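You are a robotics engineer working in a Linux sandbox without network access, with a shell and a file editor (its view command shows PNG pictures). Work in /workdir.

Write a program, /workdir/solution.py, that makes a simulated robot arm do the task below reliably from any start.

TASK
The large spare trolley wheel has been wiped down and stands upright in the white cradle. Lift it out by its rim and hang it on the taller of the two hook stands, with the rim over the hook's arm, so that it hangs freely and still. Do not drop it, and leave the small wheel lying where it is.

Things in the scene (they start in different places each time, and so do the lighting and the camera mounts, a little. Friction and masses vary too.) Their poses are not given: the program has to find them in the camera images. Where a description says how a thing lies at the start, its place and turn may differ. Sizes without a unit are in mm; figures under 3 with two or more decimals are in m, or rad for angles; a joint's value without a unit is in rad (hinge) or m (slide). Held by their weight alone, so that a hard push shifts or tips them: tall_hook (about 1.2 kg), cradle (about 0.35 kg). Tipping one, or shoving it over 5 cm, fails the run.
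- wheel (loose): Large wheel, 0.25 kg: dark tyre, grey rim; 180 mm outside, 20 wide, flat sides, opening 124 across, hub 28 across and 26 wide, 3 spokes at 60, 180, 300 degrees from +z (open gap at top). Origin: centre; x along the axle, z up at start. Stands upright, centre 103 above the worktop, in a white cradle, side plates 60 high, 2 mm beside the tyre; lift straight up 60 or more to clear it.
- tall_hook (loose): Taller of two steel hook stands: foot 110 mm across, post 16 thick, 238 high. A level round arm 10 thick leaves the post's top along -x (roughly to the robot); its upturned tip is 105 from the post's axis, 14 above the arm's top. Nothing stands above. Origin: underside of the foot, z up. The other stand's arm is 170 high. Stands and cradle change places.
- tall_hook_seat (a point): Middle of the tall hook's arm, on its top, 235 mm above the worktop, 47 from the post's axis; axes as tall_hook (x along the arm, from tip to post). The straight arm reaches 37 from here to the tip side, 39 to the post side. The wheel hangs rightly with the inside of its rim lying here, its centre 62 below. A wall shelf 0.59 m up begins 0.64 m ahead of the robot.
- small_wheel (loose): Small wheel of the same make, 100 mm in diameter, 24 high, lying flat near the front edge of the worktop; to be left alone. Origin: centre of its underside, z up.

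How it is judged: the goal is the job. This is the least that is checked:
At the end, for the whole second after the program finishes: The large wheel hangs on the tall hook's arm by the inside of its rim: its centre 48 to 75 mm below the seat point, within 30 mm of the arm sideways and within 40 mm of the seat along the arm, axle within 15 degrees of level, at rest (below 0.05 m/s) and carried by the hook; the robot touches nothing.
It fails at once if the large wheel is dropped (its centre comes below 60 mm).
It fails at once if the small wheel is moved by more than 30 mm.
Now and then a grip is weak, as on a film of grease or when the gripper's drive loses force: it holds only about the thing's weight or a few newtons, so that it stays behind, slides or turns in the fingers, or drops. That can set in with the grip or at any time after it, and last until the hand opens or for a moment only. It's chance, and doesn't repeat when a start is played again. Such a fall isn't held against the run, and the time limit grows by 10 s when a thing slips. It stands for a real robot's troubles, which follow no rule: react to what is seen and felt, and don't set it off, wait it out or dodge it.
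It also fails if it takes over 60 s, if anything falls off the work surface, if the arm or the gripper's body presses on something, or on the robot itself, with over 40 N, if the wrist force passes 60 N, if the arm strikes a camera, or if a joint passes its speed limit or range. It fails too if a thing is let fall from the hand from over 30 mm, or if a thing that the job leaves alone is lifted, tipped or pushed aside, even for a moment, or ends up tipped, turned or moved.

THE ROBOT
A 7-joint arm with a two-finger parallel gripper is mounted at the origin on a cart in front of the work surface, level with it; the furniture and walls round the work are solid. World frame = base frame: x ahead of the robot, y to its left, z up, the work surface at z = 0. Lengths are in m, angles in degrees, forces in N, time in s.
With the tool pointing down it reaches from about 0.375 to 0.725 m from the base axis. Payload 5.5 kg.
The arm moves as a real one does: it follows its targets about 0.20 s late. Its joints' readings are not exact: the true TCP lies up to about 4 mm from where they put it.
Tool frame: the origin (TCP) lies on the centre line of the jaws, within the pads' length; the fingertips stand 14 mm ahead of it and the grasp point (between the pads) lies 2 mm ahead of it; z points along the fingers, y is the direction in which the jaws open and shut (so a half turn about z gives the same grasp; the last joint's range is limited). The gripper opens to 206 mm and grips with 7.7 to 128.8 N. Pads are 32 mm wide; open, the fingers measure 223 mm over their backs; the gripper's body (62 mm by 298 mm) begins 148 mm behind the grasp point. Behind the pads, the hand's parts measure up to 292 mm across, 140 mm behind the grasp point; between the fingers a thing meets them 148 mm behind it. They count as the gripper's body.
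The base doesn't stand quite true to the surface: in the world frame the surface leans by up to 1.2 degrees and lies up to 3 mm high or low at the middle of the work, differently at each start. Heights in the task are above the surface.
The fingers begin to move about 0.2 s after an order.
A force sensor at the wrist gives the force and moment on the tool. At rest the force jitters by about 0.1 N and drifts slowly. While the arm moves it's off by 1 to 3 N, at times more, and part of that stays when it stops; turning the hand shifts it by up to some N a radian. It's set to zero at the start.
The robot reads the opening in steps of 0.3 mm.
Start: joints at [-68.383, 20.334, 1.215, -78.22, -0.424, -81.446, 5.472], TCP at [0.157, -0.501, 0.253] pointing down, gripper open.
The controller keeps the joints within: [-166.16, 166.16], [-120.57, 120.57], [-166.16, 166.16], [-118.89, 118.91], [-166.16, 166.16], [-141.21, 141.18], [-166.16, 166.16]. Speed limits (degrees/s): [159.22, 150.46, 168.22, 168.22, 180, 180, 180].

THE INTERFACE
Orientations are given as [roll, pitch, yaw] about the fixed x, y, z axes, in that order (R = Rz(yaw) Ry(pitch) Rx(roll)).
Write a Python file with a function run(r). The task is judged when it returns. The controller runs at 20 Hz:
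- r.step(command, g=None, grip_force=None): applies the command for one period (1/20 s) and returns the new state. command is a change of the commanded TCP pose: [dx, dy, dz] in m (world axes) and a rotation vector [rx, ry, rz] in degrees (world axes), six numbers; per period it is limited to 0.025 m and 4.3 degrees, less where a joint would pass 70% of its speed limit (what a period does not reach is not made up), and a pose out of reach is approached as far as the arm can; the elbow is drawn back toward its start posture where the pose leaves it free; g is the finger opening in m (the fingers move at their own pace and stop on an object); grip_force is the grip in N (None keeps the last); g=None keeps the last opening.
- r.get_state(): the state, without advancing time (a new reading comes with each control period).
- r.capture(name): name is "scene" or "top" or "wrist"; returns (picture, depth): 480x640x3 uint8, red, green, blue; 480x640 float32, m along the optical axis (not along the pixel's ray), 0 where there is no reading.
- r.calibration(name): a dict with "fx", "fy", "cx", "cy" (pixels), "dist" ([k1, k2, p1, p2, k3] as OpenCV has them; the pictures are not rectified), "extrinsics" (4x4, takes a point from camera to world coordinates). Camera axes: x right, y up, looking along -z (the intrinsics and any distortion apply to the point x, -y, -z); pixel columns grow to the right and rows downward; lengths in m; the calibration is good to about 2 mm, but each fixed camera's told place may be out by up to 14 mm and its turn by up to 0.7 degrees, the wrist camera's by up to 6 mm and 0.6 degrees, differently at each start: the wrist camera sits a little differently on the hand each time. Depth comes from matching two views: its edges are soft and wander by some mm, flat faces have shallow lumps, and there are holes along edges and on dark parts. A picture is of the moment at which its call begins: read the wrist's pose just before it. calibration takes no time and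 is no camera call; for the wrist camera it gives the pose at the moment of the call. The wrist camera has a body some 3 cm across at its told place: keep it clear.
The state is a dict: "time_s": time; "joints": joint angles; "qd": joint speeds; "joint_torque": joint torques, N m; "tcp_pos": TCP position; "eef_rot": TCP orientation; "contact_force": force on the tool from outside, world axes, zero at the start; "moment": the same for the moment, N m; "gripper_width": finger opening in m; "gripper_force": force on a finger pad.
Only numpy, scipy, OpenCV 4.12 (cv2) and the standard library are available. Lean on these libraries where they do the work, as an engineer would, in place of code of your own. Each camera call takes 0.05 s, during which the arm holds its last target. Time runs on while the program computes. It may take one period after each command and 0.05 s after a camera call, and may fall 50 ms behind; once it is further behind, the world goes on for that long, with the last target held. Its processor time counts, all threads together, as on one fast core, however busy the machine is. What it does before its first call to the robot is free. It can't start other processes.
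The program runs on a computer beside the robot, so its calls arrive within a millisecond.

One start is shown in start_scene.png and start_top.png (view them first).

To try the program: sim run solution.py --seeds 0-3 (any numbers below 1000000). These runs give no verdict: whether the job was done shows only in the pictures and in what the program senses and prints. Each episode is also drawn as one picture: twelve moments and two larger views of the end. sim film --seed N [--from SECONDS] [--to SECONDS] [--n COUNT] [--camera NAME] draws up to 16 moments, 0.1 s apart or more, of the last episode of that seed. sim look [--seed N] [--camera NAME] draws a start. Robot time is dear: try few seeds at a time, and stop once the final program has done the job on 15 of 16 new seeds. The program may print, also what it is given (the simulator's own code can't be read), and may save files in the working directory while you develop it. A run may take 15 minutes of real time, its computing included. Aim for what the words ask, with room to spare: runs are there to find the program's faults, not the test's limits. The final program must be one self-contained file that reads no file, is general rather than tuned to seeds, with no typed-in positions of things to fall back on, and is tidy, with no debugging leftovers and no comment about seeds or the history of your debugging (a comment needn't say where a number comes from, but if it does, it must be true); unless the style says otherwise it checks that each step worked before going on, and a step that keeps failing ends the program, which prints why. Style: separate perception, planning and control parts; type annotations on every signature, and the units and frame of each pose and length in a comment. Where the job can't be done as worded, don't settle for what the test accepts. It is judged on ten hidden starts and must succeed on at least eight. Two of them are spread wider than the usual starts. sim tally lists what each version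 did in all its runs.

View /workdir/start_scene.png

View /workdir/start_top.png

```bash
cd /workdir; ls -la; sim --help; sim run --help; sim look --help; sim film --help; nproc; python3 -c "import matplotlib; print('mpl')"; python3 --version
```

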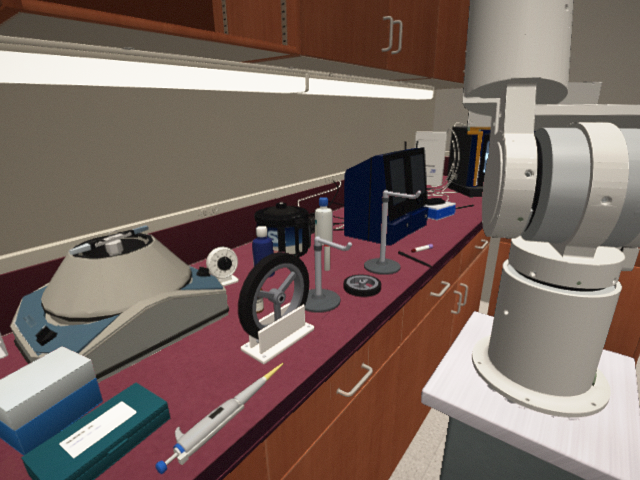

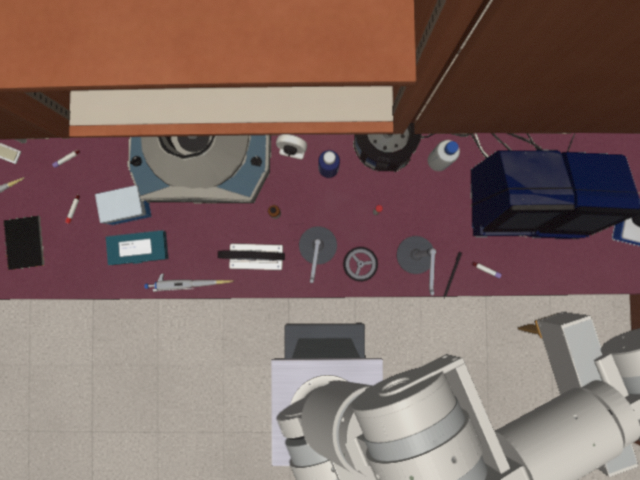

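```text
total 856
drwxr-xr-x  3 agent agent   4096 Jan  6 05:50 .
drwxr-xr-x 23 root  root    4096 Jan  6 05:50 ..
drwxr-xr-x  2 agent agent   4096 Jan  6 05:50 pics
-rw-r--r--  1 agent agent 478921 Jan  1  1970 start_scene.png
-rw-r--r--  1 agent agent 382172 Jan  1  1970 start_top.png
usage: sim [-h] {run,look,film,tally} ...

positional arguments:
  {run,look,film,tally}

options:
  -h, --help            show this help message and exit
usage: sim run [-h] [--seeds SEEDS] [--film] program

positional arguments:
  program

options:
  -h, --help     show this help message and exit
  --seeds SEEDS
  --film
usage: sim look [-h] [--seed SEED] [--camera CAMERA]

options:
  -h, --help       show this help message and exit
  --seed SEED
  --camera CAMERA
usage: sim film [-h] [--seed SEED] [--from START] [--to STOP] [--n N]
                [--camera CAMERA]

options:
  -h, --help       show this help message and exit
  --seed SEED
  --from START
  --to STOP
  --n N
  --camera CAMERA
4
Python 3.13.15
Traceback (most recent call last):
  File "<string>", line 1, in <module>
    import matplotlib; print('mpl')
    ^^^^^^^^^^^^^^^^^
ModuleNotFoundError: No module named 'matplotlib'
```

```bash
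cd /workdir; mkdir -p data; cat > grab.py <<'E'
import numpy as np, pickle, time, os
def run(r):
    d={'state':r.get_state()}
    for n in ['scene','top','wrist']:
        d[n]=(r.calibration(n),)+tuple(r.capture(n))
    k=len(os.listdir('/workdir/data'))
    pickle.dump(d,open(f'/workdir/data/s{k}.pkl','wb'))
    print(d['state'])
    if k==0:
      for n in ['scene','top','wrist']: print(n,d[n][0])
E
time sim run grab.py --seeds 0-5; ls data pics
```

```text
seed 0: ran (1.45 s)
  peaks (forces smoothed over 0.04 s; joint_speed as a share of its limit): {'wrist_N': 0.11, 'joint_speed': 0.0}
  printed:
    {'time_s': 0.0, 'joints': array([-68.3824899 ,  20.34957762,   1.21835319, -78.26188146,
            -0.42011529, -81.44672894,   5.47217334]), 'qd': array([-0.05032651, -0.02079923, -0.04350962,  0.00945594,  0.02218755,
            0.07811503,  0.00611396]), 'joint_torque': array([-4.36448023e-01, -6.26994874e+01, -3.52039622e+00,  3.80532751e+01,
           -2.14675286e+00,  9.17036962e-02,  3.22983750e-02]), 'tcp_pos': array([ 0.15650404, -0.50074476,  0.25210584]), 'eef_rot': array([-1.79996894e+02,  5.42710929e-02, -7.26494493e+01]), 'contact_force': array([0., 0., 0.]), 'moment': array([-0.00149639, -0.00096792, -0.0022508 ]), 'gripper_force': 0.0, 'gripper_width': 0.20568899999999998}
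seed 1: ran (1.45 s)
  peaks (forces smoothed over 0.04 s; joint_speed as a share of its limit): {'wrist_N': 0.04, 'joint_speed': 0.0}
  printed:
    {'time_s': 0.0, 'joints': array([-68.38304899,  20.34992365,   1.21745976, -78.26238323,
            -0.42029876, -81.44592557,   5.47163758]), 'qd': array([-0.04339414, -0.00185469,  0.04853444,  0.02701786,  0.04365749,
            0.05301417,  0.01118014]), 'joint_torque': array([ 9.13463278e-01, -7.23737063e+01, -2.94608783e+00,  2.89523483e+01,
           -1.97711966e+00,  6.98336482e-02,  3.14544042e-02]), 'tcp_pos': array([ 0.15649016, -0.50074927,  0.25210046]), 'eef_rot': array([-1.79997381e+02,  5.42755248e-02, -7.26502797e+01]), 'contact_force': array([0., 0., 0.]), 'moment': array([ 0.00222111, -0.0050818 ,  0.0015035 ]), 'gripper_force': 0.0, 'gripper_width': 0.20568899999999998}
seed 2: ran (1.45 s)
  peaks (forces smoothed over 0.04 s; joint_speed as a share of its limit): {'wrist_N': 0.11, 'joint_speed': 0.0}
  printed:
    {'time_s': 0.0, 'joints': array([-68.38165328,  20.34982078,   1.2182691 , -78.26190122,
            -0.42028758, -81.4457901 ,   5.47181454]), 'qd': array([ 0.03229613,  0.01470677,  0.04126129, -0.0681209 ,  0.01541181,
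            0.03235271,  0.0086179 ]), 'joint_torque': array([-7.50863699e-01, -6.25997149e+01, -3.68829019e+00,  3.80645123e+01,
           -2.57961246e+00,  1.04598358e-01, -5.56182074e-03]), 'tcp_pos': array([ 0.15651203, -0.50074952,  0.25210375]), 'eef_rot': array([-1.79997023e+02,  5.35802476e-02, -7.26483070e+01]), 'contact_force': array([0., 0., 0.]), 'moment': array([ 0.00055938,  0.00291832, -0.00158943]), 'gripper_force': 0.0, 'gripper_width': 0.20568899999999998}
    scene {'fx': 355.8785364236802, 'fy': 355.8785364236802, 'cx': 315.54102984112114, 'cy': 240.1918708462273, 'dist': array([-0.02237789,  0.        ,  0.        ,  0.        ,  0.        ]), 'extrinsics': array([[-0.79289012,  0.20624063, -0.57340219, -0.03301723],
           [-0.60923965, -0.28735818,  0.73908885,  0.63750062],
           [-0.01234166,  0.93535559,  0.35349343,  0.43527966],
           [ 0.        ,  0.        ,  0.        ,  1.        ]])}
    top {'fx': 514.6705282699069, 'fy': 514.6705282699069, 'cx': 318.70333376092714, 'cy': 239.92485743271138, 'dist': array([-0.0499735,  0.       ,  0.       ,  0.       ,  0.       ]), 'extrinsics': array([[-3.06296287e-02,  9.97464258e-01, -6.42407941e-02,
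             3.80362501e-01],
           [-9.99316620e-01, -3.18902093e-02, -1.86897909e-02,
             1.21243437e-03],
           [-2.06910508e-02,  6.36244319e-02,  9.97759396e-01,
             1.49537825e+00],
           [ 0.00000000e+00,  0.00000000e+00,  0.00000000e+00,
             1.00000000e+00]])}
    wrist {'fx': 431.93030291622915, 'fy': 431.93030291622915, 'cx': 319.2470059783023, 'cy': 237.3965267732478, 'dist': array([-0.0228218,  0.       ,  0.       ,  0.       ,  0.       ]), 'extrinsics': array([[-9.54463415e-01,  2.92119289e-01,  6.05467663e-02,
             1.93673721e-01],
           [-2.98327962e-01, -9.34510886e-01, -1.94138692e-01,
            -5.67041884e-01],
           [-1.30044566e-04, -2.03361073e-01,  9.79103803e-01,
             4.95571043e-01],
           [ 0.00000000e+00,  0.00000000e+00,  0.00000000e+00,
             1.00000000e+00]])}
seed 3: ran (1.45 s)
  peaks (forces smoothed over 0.04 s; joint_speed as a share of its limit): {'wrist_N': 0.05, 'joint_speed': 0.0}
  printed:
    {'time_s': 0.0, 'joints': array([-68.38159967,  20.35002504,   1.21845922, -78.26205906,
            -0.41947823, -81.44594571,   5.47188877]), 'qd': array([ 0.00360578,  0.02480423, -0.02392542, -0.02184083, -0.01186436,
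           -0.04956175, -0.0216818 ]), 'joint_torque': array([-1.51185497e+00, -7.30556402e+01, -4.18178516e+00,  2.87980594e+01,
           -2.67355660e+00,  2.79887128e-02,  3.93252579e-02]), 'tcp_pos': array([ 0.15651895, -0.50074385,  0.25209984]), 'eef_rot': array([-1.79996206e+02,  5.41772191e-02, -7.26482686e+01]), 'contact_force': array([0., 0., 0.]), 'moment': array([-0.00147825, -0.00205503, -0.0031425 ]), 'gripper_force': 0.0, 'gripper_width': 0.20568899999999998}
seed 4: ran (1.45 s)
  peaks (forces smoothed over 0.04 s; joint_speed as a share of its limit): {'wrist_N': 0.08, 'joint_speed': 0.0}
  printed:
    {'time_s': 0.0, 'joints': array([-68.38289016,  20.35002314,   1.21769001, -78.26189113,
            -0.42018841, -81.44602162,   5.47130634]), 'qd': array([-0.01605327, -0.02360436, -0.03773415,  0.03402355,  0.01915274,
           -0.0330497 , -0.02022897]), 'joint_torque': array([ 7.63468776e-01, -7.28293461e+01, -3.14448583e+00,  2.88735978e+01,
           -2.03886717e+00,  7.94576471e-02, -1.42652692e-02]), 'tcp_pos': array([ 0.15649579, -0.50075142,  0.25210234]), 'eef_rot': array([-1.79997162e+02,  5.39968071e-02, -7.26495937e+01]), 'contact_force': array([0., 0., 0.]), 'moment': array([ 0.00583693, -0.00419233,  0.0062682 ]), 'gripper_force': 0.0, 'gripper_width': 0.20568899999999998}
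seed 5: ran (1.45 s)
  peaks (forces smoothed over 0.04 s; joint_speed as a share of its limit): {'wrist_N': 0.08, 'joint_speed': 0.0}
  printed:
    {'time_s': 0.0, 'joints': array([-68.38194811,  20.34940955,   1.21800811, -78.26242207,
            -0.41990958, -81.44658684,   5.47121483]), 'qd': array([-0.02909433, -0.04473348,  0.02303735, -0.00940722,  0.01653279,
           -0.04605493, -0.01431363]), 'joint_torque': array([-6.50300156e-01, -7.13819380e+01, -3.53179149e+00,  3.80814684e+01,
           -2.17790468e+00,  1.27874584e-01,  4.65229386e-02]), 'tcp_pos': array([ 0.15650575, -0.50073986,  0.25210403]), 'eef_rot': array([-1.79996836e+02,  5.45106403e-02, -7.26482993e+01]), 'contact_force': array([0., 0., 0.]), 'moment': array([-0.00049329,  0.00132038,  0.00211658]), 'gripper_force': 0.0, 'gripper_width': 0.20568899999999998}
6 run
data:
s0.pkl
s1.pkl
s2.pkl
s3.pkl
s4.pkl
s5.pkl

pics:

real	0m11.284s
user	0m0.026s
sys	0m0.008s
```

```bash
cd /workdir; cat > v.py <<'E'
import numpy as np,pickle,cv2
def cloud(c,dep):
    u,v=np.meshgrid(np.arange(640.),np.arange(480.))
    K=np.array([[c['fx'],0,c['cx']],[0,c['fy'],c['cy']],[0,0,1]])
    n=cv2.undistortPoints(np.stack([u,v],-1).reshape(-1,1,2),K,c['dist']).reshape(480,640,2)
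    p=np.stack([n[...,0]*dep,-n[...,1]*dep,-dep],-1)
    E=c['extrinsics'];return p@E[:3,:3].T+E[:3,3]
def hm(P,dep,lo=-.02,hi=.28):
    h=cv2.applyColorMap(np.clip((P[...,2]-lo)/(hi-lo)*255,0,255).astype('u1'),cv2.COLORMAP_TURBO);h[dep==0]=0;return h
if __name__=='__main__':
  for n,sl in [('top',np.s_[130:320,160:480]),('scene',np.s_[160:400,160:480])]:
    rows=[]
    for k in range(6):
        d=pickle.load(open(f'data/s{k}.pkl','rb'))
        c,im,dep=d[n];P=cloud(c,dep)
        rows.append(np.hstack([im[sl][...,::-1],hm(P,dep)[sl]]))
    cv2.imwrite(f'pics/{n}.png',cv2.resize(np.hstack([np.vstack(rows[:3]),np.vstack(rows[3:])]),None,fx=1.5,fy=1.5,interpolation=cv2.INTER_NEAREST))
  c,im,dep=d['wrist'];cv2.imwrite('pics/w.png',im[...,::-1])
E
python3 v.py; ls run
```

View /workdir/pics/top.png

View /workdir/pics/scene.png

View /workdir/pics/w.png

```text
ls: cannot access 'run': No such file or directory
```

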